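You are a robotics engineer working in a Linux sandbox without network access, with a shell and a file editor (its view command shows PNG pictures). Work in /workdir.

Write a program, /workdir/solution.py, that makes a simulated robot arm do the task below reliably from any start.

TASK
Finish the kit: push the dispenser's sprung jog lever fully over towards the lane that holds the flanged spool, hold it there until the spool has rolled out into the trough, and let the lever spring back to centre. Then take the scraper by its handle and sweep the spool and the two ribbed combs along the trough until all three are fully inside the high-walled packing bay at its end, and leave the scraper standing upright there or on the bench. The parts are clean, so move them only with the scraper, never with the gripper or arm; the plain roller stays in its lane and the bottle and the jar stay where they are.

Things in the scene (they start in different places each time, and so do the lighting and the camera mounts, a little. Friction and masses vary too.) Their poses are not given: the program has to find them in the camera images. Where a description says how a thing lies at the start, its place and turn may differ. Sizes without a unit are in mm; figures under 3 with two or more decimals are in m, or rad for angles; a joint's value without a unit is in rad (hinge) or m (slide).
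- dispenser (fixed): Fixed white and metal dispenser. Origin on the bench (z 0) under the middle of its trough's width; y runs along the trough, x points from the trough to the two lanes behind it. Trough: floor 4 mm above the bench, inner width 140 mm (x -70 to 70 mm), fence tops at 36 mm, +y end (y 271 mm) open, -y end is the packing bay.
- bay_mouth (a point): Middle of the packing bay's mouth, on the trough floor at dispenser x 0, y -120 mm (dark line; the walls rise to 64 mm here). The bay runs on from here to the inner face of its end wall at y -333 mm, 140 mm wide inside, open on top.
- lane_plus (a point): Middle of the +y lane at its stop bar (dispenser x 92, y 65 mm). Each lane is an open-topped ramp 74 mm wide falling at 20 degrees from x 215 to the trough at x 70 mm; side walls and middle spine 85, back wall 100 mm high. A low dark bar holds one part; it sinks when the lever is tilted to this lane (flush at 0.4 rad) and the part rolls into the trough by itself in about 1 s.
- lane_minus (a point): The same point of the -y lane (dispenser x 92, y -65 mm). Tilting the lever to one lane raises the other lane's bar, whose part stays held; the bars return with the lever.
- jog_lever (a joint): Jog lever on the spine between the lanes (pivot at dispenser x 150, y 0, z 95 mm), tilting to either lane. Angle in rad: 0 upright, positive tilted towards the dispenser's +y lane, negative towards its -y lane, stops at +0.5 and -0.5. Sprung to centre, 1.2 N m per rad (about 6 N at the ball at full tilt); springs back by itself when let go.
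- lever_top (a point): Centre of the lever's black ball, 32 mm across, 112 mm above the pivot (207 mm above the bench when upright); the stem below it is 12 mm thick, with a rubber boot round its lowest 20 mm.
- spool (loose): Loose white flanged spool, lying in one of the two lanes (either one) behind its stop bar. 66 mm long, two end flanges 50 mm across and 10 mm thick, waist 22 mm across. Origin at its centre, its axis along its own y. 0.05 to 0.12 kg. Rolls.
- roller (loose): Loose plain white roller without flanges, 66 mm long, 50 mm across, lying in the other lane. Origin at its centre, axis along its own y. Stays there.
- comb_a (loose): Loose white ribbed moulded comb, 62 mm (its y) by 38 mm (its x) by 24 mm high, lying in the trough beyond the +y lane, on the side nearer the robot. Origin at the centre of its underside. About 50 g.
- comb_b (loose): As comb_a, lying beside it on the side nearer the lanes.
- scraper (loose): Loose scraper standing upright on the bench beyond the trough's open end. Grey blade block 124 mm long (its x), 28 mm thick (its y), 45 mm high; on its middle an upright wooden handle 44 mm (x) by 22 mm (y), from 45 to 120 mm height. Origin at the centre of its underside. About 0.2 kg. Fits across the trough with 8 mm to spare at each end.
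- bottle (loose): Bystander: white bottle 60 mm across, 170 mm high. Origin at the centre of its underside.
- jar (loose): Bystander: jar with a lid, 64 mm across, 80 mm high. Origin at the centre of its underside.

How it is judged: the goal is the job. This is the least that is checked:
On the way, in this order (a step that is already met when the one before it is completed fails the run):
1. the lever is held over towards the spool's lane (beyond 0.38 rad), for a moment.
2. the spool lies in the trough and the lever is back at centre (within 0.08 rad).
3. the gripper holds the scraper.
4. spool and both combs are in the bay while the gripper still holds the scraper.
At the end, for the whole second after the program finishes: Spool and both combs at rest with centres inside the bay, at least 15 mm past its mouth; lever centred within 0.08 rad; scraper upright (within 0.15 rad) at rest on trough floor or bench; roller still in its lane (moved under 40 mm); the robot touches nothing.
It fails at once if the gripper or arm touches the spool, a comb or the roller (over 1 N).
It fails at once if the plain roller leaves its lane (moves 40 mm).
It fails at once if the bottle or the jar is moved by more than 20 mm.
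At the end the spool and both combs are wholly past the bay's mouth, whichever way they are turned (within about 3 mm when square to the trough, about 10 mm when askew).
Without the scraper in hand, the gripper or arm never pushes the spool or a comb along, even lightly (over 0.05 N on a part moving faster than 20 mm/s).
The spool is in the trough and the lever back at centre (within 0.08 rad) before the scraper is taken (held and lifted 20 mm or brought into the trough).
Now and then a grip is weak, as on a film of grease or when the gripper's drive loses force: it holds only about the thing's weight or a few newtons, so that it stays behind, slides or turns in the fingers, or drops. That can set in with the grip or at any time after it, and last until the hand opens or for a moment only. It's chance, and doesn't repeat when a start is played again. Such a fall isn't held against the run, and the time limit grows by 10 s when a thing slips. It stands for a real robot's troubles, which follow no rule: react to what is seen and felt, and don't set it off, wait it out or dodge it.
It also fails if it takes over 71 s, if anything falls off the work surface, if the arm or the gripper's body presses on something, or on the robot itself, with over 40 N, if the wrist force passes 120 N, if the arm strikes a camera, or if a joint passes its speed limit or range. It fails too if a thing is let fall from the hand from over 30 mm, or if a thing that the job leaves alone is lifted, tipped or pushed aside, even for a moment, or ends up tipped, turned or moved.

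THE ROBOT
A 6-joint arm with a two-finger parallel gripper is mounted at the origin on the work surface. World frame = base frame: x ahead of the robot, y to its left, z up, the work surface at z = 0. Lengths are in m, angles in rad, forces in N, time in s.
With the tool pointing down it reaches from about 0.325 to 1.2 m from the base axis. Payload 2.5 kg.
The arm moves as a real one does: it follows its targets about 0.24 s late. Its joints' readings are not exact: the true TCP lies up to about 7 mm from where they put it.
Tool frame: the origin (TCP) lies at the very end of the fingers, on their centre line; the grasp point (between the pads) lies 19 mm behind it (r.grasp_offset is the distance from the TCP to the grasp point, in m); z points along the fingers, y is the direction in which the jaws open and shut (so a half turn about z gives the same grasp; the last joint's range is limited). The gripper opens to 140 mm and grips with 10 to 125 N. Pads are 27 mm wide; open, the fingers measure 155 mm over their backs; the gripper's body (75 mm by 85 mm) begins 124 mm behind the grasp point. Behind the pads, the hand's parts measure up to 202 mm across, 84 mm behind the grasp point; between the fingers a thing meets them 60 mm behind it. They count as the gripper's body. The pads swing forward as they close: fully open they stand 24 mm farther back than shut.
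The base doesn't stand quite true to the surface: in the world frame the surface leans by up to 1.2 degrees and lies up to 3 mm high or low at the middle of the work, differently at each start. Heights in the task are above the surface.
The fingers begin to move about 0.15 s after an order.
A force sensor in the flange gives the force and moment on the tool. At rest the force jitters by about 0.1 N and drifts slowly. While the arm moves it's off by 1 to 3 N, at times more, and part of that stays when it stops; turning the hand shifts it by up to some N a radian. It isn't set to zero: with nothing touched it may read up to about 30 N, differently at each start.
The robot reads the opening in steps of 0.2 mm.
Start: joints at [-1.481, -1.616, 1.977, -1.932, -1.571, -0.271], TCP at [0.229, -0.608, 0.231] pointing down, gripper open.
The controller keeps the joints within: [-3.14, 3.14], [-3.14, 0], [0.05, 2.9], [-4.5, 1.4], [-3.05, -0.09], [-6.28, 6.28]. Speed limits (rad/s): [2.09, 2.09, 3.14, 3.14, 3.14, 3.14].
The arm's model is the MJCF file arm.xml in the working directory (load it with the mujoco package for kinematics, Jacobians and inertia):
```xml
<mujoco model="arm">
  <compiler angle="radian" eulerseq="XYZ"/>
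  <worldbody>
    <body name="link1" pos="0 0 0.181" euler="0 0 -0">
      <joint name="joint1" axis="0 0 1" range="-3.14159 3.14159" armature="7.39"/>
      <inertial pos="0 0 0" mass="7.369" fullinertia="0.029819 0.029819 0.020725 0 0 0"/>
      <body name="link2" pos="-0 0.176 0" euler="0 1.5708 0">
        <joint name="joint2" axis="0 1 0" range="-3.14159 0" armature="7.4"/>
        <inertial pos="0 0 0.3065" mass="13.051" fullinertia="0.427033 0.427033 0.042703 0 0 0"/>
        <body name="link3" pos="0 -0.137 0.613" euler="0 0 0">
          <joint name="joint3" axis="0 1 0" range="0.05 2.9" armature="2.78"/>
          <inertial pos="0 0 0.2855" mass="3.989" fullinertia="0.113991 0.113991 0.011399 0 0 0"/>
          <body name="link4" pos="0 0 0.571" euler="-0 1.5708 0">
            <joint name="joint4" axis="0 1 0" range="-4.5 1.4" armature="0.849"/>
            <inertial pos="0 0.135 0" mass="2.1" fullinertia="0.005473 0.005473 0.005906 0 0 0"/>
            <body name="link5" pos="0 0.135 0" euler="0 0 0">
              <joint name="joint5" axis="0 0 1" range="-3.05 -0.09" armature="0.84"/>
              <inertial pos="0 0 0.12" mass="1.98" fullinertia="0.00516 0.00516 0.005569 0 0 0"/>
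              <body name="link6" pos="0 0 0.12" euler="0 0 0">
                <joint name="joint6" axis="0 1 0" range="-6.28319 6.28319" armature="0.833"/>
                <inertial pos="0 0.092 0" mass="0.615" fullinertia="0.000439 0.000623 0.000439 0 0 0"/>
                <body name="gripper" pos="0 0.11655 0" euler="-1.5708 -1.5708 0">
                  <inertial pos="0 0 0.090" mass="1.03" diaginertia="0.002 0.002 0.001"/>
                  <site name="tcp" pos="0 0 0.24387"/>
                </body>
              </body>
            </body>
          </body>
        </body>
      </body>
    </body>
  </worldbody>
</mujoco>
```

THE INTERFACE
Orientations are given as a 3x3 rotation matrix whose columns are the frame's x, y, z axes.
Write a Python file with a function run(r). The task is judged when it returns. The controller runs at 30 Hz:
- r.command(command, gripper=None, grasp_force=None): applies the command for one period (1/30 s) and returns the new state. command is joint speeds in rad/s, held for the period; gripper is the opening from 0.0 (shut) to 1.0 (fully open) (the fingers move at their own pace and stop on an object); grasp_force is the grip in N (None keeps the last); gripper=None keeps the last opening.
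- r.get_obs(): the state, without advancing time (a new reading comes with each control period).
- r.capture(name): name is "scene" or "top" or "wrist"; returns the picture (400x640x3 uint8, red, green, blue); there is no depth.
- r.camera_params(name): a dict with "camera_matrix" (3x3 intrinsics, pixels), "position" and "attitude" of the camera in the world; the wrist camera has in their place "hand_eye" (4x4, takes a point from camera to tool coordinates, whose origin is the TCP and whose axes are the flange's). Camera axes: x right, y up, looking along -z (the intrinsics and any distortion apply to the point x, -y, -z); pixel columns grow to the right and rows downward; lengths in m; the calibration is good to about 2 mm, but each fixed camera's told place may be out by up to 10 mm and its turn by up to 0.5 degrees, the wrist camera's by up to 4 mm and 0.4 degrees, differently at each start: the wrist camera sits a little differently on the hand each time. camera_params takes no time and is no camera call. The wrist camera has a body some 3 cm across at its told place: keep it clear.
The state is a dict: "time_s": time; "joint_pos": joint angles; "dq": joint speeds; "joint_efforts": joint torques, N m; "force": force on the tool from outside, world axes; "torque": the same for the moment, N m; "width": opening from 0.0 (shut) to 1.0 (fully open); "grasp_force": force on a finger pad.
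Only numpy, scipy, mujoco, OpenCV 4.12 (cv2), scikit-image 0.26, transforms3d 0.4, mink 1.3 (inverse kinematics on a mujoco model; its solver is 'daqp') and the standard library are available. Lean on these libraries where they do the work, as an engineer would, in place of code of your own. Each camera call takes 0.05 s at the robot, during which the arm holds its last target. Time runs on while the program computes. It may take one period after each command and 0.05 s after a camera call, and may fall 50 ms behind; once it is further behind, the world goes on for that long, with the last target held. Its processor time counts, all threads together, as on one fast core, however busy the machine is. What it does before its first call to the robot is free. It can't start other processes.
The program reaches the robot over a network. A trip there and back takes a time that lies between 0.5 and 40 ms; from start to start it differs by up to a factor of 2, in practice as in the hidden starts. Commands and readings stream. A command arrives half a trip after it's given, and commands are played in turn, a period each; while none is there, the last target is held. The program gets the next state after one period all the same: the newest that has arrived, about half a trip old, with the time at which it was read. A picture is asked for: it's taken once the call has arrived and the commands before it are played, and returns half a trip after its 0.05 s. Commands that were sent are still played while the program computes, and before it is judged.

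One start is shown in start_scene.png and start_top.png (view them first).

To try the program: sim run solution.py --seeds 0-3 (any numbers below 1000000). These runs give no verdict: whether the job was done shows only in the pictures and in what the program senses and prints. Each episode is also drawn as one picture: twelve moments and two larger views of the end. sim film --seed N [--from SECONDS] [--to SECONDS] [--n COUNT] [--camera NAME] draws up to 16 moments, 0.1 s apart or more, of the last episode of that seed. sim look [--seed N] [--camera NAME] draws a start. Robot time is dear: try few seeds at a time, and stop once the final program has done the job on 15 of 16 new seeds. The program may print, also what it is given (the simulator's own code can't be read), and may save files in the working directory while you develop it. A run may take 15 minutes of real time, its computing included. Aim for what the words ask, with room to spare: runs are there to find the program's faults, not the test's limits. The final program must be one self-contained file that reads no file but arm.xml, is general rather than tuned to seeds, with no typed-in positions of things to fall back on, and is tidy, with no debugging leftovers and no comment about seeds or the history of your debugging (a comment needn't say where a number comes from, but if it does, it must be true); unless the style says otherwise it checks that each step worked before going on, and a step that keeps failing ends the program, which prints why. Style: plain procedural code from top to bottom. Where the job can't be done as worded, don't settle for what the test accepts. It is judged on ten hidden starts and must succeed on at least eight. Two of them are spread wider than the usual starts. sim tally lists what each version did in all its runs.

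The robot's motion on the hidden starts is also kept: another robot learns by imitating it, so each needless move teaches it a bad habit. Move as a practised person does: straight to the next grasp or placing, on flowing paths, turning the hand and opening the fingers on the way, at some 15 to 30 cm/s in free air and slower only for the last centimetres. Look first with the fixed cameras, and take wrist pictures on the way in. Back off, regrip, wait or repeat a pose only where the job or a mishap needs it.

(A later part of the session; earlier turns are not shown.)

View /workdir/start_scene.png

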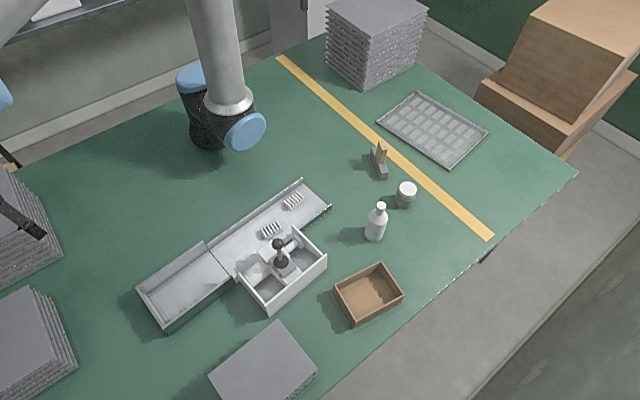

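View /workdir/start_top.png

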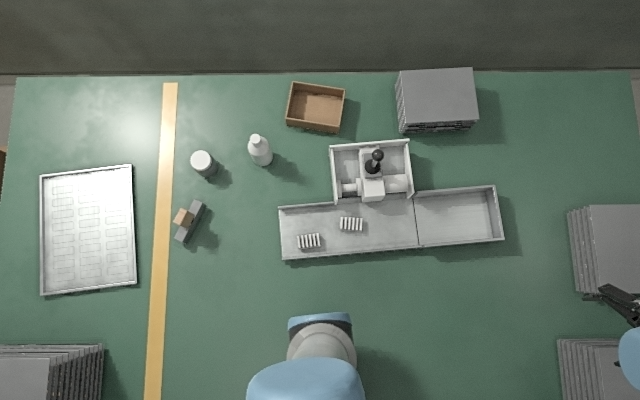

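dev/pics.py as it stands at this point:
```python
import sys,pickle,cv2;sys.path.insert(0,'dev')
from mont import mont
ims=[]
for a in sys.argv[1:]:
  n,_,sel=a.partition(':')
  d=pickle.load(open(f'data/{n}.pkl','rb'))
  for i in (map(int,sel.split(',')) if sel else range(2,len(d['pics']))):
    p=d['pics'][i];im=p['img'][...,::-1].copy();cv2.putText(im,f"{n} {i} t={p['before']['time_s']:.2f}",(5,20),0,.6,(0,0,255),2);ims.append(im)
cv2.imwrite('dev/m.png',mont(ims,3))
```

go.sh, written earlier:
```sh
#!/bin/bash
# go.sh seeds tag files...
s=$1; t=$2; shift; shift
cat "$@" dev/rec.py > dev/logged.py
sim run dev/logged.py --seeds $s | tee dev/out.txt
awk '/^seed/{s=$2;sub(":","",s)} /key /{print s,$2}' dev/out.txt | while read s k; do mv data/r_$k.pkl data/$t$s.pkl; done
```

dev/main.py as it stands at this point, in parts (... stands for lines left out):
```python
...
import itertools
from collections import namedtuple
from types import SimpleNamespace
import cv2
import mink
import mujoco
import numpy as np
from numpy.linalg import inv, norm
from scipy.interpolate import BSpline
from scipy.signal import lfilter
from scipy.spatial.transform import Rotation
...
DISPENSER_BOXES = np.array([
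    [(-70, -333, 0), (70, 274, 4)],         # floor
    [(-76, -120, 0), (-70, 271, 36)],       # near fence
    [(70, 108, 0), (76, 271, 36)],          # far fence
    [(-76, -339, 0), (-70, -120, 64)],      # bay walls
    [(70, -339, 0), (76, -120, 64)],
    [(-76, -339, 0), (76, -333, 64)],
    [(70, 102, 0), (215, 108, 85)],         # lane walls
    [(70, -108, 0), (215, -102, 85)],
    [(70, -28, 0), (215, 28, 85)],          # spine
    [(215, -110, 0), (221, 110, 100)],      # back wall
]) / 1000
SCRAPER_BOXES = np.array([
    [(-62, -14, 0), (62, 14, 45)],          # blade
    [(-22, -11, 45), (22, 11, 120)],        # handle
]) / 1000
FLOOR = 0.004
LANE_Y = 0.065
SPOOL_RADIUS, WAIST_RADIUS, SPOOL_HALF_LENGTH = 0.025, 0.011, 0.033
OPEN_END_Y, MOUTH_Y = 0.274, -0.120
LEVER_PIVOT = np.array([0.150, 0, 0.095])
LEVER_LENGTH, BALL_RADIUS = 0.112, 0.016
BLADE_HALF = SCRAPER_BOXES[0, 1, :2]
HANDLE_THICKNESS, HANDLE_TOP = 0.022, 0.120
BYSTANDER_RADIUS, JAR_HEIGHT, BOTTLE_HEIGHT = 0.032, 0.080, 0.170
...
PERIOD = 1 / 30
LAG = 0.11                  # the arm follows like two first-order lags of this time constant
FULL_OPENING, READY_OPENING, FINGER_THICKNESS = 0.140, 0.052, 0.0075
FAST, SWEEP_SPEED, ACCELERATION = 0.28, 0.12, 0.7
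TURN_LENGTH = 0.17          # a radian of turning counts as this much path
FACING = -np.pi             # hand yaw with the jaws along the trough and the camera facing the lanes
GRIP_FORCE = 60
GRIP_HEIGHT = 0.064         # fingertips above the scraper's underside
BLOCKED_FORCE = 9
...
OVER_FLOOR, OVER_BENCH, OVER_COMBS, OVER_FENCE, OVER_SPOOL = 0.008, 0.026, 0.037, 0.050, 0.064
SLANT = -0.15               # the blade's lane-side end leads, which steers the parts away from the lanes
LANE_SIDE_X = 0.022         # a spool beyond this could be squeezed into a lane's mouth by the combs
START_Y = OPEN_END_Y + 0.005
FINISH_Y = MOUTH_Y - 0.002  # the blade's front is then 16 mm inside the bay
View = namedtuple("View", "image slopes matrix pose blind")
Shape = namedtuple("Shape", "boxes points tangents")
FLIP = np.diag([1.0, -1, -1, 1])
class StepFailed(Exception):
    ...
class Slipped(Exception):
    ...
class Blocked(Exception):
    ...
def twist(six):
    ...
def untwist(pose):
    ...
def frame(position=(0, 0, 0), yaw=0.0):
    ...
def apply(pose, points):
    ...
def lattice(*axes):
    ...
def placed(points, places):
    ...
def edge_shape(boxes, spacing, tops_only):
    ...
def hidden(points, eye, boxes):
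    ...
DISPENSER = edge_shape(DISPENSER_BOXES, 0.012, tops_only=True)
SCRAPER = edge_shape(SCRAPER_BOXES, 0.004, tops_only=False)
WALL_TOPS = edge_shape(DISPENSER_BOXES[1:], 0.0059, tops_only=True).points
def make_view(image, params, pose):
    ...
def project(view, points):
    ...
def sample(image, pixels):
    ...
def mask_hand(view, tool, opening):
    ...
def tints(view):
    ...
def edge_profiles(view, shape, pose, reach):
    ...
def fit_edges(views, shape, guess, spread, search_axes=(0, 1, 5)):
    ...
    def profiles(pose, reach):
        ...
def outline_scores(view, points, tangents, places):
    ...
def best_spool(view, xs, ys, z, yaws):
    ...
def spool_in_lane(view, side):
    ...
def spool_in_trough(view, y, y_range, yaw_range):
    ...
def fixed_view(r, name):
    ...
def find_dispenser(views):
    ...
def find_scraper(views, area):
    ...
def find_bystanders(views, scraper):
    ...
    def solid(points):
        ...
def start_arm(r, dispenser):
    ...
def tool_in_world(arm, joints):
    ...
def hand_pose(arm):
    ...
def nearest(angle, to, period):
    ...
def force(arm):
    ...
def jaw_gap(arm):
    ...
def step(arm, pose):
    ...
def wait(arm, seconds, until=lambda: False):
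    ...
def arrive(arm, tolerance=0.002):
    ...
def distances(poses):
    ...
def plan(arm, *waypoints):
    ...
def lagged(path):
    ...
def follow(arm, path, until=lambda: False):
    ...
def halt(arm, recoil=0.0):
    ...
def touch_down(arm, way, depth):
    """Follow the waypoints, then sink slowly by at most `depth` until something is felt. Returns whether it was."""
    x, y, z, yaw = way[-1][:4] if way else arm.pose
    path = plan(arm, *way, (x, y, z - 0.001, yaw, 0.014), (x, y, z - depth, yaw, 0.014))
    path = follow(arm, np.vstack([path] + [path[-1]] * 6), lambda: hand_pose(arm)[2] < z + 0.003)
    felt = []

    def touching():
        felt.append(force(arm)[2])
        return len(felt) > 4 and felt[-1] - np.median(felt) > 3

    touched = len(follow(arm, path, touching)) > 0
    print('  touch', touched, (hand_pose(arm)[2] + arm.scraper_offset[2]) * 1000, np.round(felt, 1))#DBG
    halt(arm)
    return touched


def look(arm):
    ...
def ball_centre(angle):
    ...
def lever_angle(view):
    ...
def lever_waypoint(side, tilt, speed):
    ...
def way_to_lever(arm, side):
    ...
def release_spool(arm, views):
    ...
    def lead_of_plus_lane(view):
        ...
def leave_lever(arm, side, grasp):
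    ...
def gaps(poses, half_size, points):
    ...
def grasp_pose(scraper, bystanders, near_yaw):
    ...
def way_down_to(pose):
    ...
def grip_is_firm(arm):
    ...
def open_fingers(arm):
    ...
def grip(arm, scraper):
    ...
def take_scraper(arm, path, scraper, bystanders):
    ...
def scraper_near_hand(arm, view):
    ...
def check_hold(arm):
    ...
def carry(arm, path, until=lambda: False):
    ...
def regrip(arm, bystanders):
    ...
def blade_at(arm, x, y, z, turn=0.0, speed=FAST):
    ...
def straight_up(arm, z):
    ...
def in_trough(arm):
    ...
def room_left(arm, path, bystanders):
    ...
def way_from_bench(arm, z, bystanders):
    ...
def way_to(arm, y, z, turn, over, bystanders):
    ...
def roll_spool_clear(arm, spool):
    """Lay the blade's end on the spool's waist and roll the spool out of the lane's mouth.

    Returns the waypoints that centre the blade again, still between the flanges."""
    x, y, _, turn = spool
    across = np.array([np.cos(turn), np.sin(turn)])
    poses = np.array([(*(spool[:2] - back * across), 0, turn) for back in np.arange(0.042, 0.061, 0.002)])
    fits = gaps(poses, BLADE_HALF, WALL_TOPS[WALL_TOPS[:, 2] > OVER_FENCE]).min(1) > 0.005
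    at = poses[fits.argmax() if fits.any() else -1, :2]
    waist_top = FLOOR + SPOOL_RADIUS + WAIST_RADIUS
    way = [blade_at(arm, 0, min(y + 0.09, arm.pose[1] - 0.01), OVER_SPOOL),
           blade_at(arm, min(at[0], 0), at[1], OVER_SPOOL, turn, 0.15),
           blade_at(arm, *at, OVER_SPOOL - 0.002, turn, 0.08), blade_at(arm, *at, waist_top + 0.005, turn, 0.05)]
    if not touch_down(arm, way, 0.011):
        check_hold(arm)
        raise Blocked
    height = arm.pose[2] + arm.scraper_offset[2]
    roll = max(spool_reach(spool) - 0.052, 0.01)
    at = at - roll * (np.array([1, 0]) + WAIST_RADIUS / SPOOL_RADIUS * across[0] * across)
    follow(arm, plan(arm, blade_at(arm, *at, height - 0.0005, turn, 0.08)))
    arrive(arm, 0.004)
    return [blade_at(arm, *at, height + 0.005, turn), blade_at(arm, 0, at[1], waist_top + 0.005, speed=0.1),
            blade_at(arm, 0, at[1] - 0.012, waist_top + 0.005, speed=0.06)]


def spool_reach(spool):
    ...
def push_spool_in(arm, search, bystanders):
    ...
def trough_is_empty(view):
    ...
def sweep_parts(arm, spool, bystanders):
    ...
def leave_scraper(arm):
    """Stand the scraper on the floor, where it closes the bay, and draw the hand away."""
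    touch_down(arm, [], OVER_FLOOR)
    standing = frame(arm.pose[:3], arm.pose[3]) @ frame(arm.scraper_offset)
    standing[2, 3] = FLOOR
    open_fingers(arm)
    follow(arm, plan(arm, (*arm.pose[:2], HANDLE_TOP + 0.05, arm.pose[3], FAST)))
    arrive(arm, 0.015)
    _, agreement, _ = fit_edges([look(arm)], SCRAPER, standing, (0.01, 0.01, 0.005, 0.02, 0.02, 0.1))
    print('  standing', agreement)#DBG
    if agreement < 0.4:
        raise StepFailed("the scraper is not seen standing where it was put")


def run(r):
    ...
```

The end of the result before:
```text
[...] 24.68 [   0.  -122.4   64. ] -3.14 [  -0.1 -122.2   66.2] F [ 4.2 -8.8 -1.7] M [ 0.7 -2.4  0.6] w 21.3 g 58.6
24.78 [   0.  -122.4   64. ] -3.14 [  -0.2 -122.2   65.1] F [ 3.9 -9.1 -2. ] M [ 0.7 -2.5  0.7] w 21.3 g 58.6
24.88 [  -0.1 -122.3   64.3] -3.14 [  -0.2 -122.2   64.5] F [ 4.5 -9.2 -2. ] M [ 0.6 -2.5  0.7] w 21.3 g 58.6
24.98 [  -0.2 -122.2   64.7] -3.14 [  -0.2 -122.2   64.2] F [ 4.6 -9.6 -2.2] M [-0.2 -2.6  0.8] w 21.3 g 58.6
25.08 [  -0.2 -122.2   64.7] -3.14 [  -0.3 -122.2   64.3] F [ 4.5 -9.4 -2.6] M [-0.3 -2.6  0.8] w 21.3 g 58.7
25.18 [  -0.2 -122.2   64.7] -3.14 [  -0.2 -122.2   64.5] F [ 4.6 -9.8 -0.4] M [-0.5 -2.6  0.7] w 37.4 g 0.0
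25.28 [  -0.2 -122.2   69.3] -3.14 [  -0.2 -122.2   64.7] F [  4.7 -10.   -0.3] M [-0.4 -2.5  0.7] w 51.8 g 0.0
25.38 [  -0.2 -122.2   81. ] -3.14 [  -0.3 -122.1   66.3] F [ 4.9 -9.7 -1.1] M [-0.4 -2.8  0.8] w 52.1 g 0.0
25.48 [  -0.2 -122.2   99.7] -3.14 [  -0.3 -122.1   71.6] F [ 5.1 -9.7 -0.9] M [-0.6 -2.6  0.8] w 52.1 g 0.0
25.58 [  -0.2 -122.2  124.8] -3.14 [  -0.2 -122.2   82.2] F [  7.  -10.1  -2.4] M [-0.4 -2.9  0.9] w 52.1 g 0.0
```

```bash
cd /workdir; sed -i 's/touch_down(arm, way, 0.011)/touch_down(arm, way, 0.015)/; s/touch_down(arm, \[\], OVER_FLOOR)/touch_down(arm, [], 0.014)/; s/\* 1000, np.round(felt, 1))/* 1000, np.round(felt[-4:], 1))/' dev/main.py; timeout 2500 dev/go.sh 2,4,6,10 b dev/main.py | grep -v ' look \|lane'; python dev/pics.py b{2,4,6,10}:6,-2,-1
```

View /workdir/dev/m.png

```text
seed 2: ran (35.6 s, 3.46 s of it while the program computed)
  peaks (forces smoothed over 0.04 s; joint_speed as a share of its limit): {'wrist_N': 24.17, 'joint_speed': 0.51}
  printed:
    3.0083 [0.12  0.4   0.17  0.025 0.495 0.08 ]
      lever [-0.53  -0.001] 0.38 0.27
      lever [-0.01  0.  ] 0.44 0.3
      spool [ 0.054 -0.064  0.029  0.   ] 0.43
      scraper [-217.   566.    -1.3   -0.9   -4.4 3001.3] 0.82 [-0.221  0.565  0.064 -3.226]
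      spool [ 0.044 -0.062  0.029 -0.08 ] 0.55
      way 0.037 0.07 [] 0.0023180949980869713 0
      inhand [  0.3  -0.1   4.4   6.3 -11.8   3.4] 0.93 58.2999587059021 0.021327999999999996
      inhand [  0.1  -0.    4.5   6.  -10.3   1.7] 0.9 58.31497550010681 0.021327999999999996
      inhand [-1.4  0.   4.2  3.1  1.   1.6] 0.83 58.32252502441406 0.021327999999999996
      inhand [-1.8  2.3 -3.2  0.   6.4 -1.1] 0.71 58.3170747756958 0.021327999999999996
      inhand [-1.9  0.1 -4.3  0.5  7.9 -2.3] 0.77 58.311676383018494 0.021327999999999996
      spool [ 0.045 -0.065  0.029  0.   ] 0.56
      touch False 30.636141480861497 [-9.  -9.  -9.4 -9.2]
      inhand [-1.3  0.  -0.3  0.3 -4.5 -3.4] 0.84 58.3502733707428 0.021327999999999996
    The scraper is blocked; trying again.
      inhand [-1.1  0.2 -5.6  1.4  0.3 -5.8] 0.76 58.33462178707123 0.021327999999999996
      inhand [-1.1 -0.1 -4.5  1.1  5.3 -5.3] 0.79 58.32176685333252 0.021327999999999996
      spool [ 0.044 -0.065  0.029 -0.   ] 0.41
      touch False 30.534648218786458 [ -9.3 -10.   -9.8  -9.3]
      inhand [-1.6 -0.  -5.   1.3  7.9 -4.1] 0.8 58.60699474811554 0.021327999999999996
    The scraper is blocked; trying again.
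      inhand [-1.2  0.  -5.4  1.8  2.1 -5.2] 0.73 58.33833396434784 0.021327999999999996
      inhand [-1.   0.  -4.7  1.8  2.3 -5.8] 0.81 58.324533104896545 0.021327999999999996
      spool [ 0.044 -0.065  0.029 -0.   ] 0.42
      touch False 30.557662553869353 [-9.1 -9.2 -9.2 -9.2]
      inhand [-1.7 -0.1 -5.   2.   8.  -3.1] 0.82 58.619672656059265 0.021327999999999996
    The scraper is blocked; trying again.
      inhand [-1.2  0.1 -5.5  2.   1.4 -5.5] 0.75 58.339998722076416 0.021327999999999996
      inhand [-1.   0.  -4.8  2.4  3.3 -5.8] 0.81 58.32594931125641 0.021327999999999996
      spool [ 0.045 -0.065  0.029 -0.   ] 0.41
      touch False 30.57083636339551 [-9.4 -9.7 -9.5 -9.8]
      inhand [-1.6 -0.2 -4.9  1.2  7.9 -3.6] 0.82 58.58936548233032 0.021327999999999996
    The scraper is blocked; trying again.
      inhand [-1.1  0.1 -5.5  1.6  0.6 -4.7] 0.75 58.340333104133606 0.021327999999999996
      inhand [-1.   0.1 -4.7  1.5  4.3 -5.8] 0.79 58.32687020301819 0.021327999999999996
      spool [ 0.045 -0.066  0.029 -0.   ] 0.41
      touch False 30.577190158706387 [-10.  -10.  -10.   -9.6]
      inhand [-1.5 -0.1 -4.9  1.3  7.5 -4. ] 0.81 58.61962080001831 0.021327999999999996
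    The scraper is blocked; trying again.
    Stopped: the parts could not all be swept into the bay.
    key c80cd0
seed 4: ran (28.07 s, 0.81 s of it while the program computed)
  peaks (forces smoothed over 0.04 s; joint_speed as a share of its limit): {'wrist_N': 19.37, 'joint_speed': 0.45}
  printed:
    0.5333 [0.05  0.345 0.08  0.13  0.195 0.17 ]
      lever [-0.55  0.  ] 0.38 0.14
      lever [-0.02  0.  ] 0.43 0.22
      spool [ 0.058 -0.065  0.029  0.   ] 0.52
      scraper [-105.5  350.5   -0.3    2.2   -3.9 2998.4] 0.81 [-0.106  0.35   0.065 -3.278]
      spool [ 0.057 -0.065  0.029  0.   ] 0.43
      way 0.05 0 [(np.float64(-0.03765891141524842), np.float64(0.26369369111660795), np.float64(-0.14321943269325077))] 0.00036592089294038444 37
      inhand [ -0.    0.6  -5.4  11.4 -24.3  10.4] 0.8 58.55047345161438 0.021327999999999996
      inhand [-1.9  0.3 -4.2  8.9  2.5  6.5] 0.9 58.53508114814758 0.021327999999999996
      inhand [-1.  -0.6 -2.   0.5 -5.   1.6] 0.84 58.54022920131683 0.021327999999999996
      inhand [-1.2  0.5 -2.4  1.7  0.5 -5. ] 0.9 58.541666865348816 0.021327999999999996
      spool [ 0.057 -0.064  0.029  0.   ] 0.67
      touch True 37.51776121883728 [-2.9 -2.5 -2.5  1.2]
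      inhand [ 0.6  0.1 -0.2  0.9 -6.1 -8.5] 0.85 58.53873431682587 0.021327999999999996
      inhand [ 0.6  0.2 -1.4  2.6 -6.7 -1.9] 0.87 58.61827790737152 0.021327999999999996
      inhand [ 0.8 -0.  -1.5  2.8 -6.3  0.5] 0.83 58.608604073524475 0.021327999999999996
      inhand [-1.6 -0.  -2.4  1.9  5.1 -1.8] 0.85 58.61663639545441 0.021327999999999996
      inhand [-1.1  0.  -2.5  3.   0.6 -3. ] 0.8 58.61904680728912 0.021327999999999996
      inhand [ 0.5 -0.2 -2.1  2.5 -5.2  1.2] 0.76 58.6202609539032 0.021327999999999996
      inhand [ 0.2  0.5 -1.2  5.8 -3.4 -0.2] 0.73 58.581034541130066 0.021327999999999996
      inhand [ 1.2 -1.  -0.2 -6.1 -6.8  2.9] 0.82 58.6298793554306 0.021327999999999996
      inhand [-1.4  1.1 -3.   4.6  7.2  2.2] 0.92 58.56820285320282 0.021327999999999996
      touch True 0.46169237553381204 [-3.5 -3.1 -3.4  6.8]
      standing 0.8851063829787233
    Done: the spool and both combs are in the bay, and the scraper stands at its mouth.
    key d032a1
seed 6: ran (17.36 s, 0.54 s of it while the program computed)
  peaks (forces smoothed over 0.04 s; joint_speed as a share of its limit): {'wrist_N': 21.93, 'joint_speed': 0.48}
  printed:
    0.5167 [0.19  0.335 0.08  0.28  0.175 0.17 ]
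      lever [0.5   0.002] 0.36 0.16
      lever [-0.01   0.002] 0.38 0.18
      spool [-0.008  0.069  0.029 -0.2  ] 0.66
      scraper [-142.6  402.2   -1.2    0.1   -2.5 2386.8] 0.79 [-0.143  0.401  0.063 -3.88 ]
      spool [-0.008  0.068  0.029 -0.2  ] 0.51
      way 0.026 0.07 [] 0.0019031726099152857 0
      inhand [  1.3  -0.    5.2   5.5 -19.    6. ] 0.82 58.298925161361694 0.021327999999999996
      inhand [  1.5   0.    6.4   3.  -18.5   1.9] 0.88 58.51170480251312 0.021327999999999996
      inhand [-0.9 -0.1  4.5  3.  -5.6  0.1] 0.88 58.55429470539093 0.021327999999999996
      inhand [  1.4   0.    4.7   4.6 -19.    1.7] 0.82 58.570135831832886 0.021327999999999996
      touch True 7.048659181766837 [-0.   0.1  0.8  4. ]
      standing 0.8480392156862745
    Done: the spool and both combs are in the bay, and the scraper stands at its mouth.
    key f8fce5
seed 10: ran (26.75 s, 0.57 s of it while the program computed)
  peaks (forces smoothed over 0.04 s; joint_speed as a share of its limit): {'wrist_N': 30.46, 'joint_speed': 0.55}
  printed:
    0.5917 [0.145 0.49  0.08  0.195 0.355 0.17 ]
      lever [-0.5    0.002] 0.19 0.17
      lever [0.    0.002] 0.22 0.17
      spool [ 0.059 -0.064  0.029  0.08 ] 0.41
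      scraper [  70.5  514.1    1.5    2.3   -1.9 1540.2] 0.8 [ 0.07   0.506  0.088 -1.59 ]
      spool [ 0.059 -0.07   0.029  0.28 ] 0.34
      way 0.037 0.07 [] 0.0024290995267031166 0
      inhand [ 0.8  2.8  0.   4.   5.6 -0.2] 0.89 59.054718017578125 0.021327999999999996
      inhand [-0.1 -0.4 -2.1  3.5  8.4  0.8] 0.86 59.024922251701355 0.021327999999999996
      inhand [ 0.9  0.7 -3.7  9.  -6.5 -1.8] 0.9 59.0231055021286 0.021327999999999996
      inhand [ 1.2 -0.3 -3.6  6.3 -6.7  0.5] 0.85 59.02243494987488 0.021327999999999996
      spool [ 0.058 -0.066  0.029  0.   ] 0.55
      touch True 37.54518290519418 [ 3.9  3.6  3.6 11.5]
      inhand [ 1.1  1.  -1.7 12.3  5.4  2. ] 0.82 59.07861113548279 0.021327999999999996
      inhand [ 1.5 -0.  -0.4 14.9  6.3  1.3] 0.91 59.0775328874588 0.021327999999999996
      inhand [ 1.7 -0.1 -0.1 13.3  7.8  0.2] 0.85 59.07357215881348 0.021327999999999996
      inhand [ 0.8  0.2 -1.2 11.8 12.9 -2.9] 0.9 59.077720642089844 0.021327999999999996
      inhand [ 1.8 -0.8 -3.   6.9 -5.6 -0. ] 0.78 59.07822847366333 0.021327999999999996
      inhand [ 1.8  0.2 -2.3  8.5 -6.   3.9] 0.9 59.07940328121185 0.021327999999999996
      inhand [ 1.9  0.6 -2.9 10.6 -5.  -4.3] 0.85 59.04567360877991 0.021327999999999996
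      inhand [ 1.8  0.2 -2.9 14.5 -7.7 -5.8] 0.78 59.02567684650421 0.021327999999999996
      inhand [ 2.  -0.  -1.2 11.4 -0.3 -2.4] 0.78 59.0785413980484 0.021327999999999996
      touch True 3.220939082198129 [ 3.4  3.5  2.8 11.8]
      standing 0.8297872340425532
    Done: the spool and both combs are in the bay, and the scraper stands at its mouth.
    key 1c9849
seed 2 drawn, picture: /workdir/pics/film_29_2.png
seed 4 drawn, picture: /workdir/pics/film_29_4.png
seed 6 drawn, picture: /workdir/pics/film_29_6.png
seed 10 drawn, picture: /workdir/pics/film_29_10.png
4 run
```

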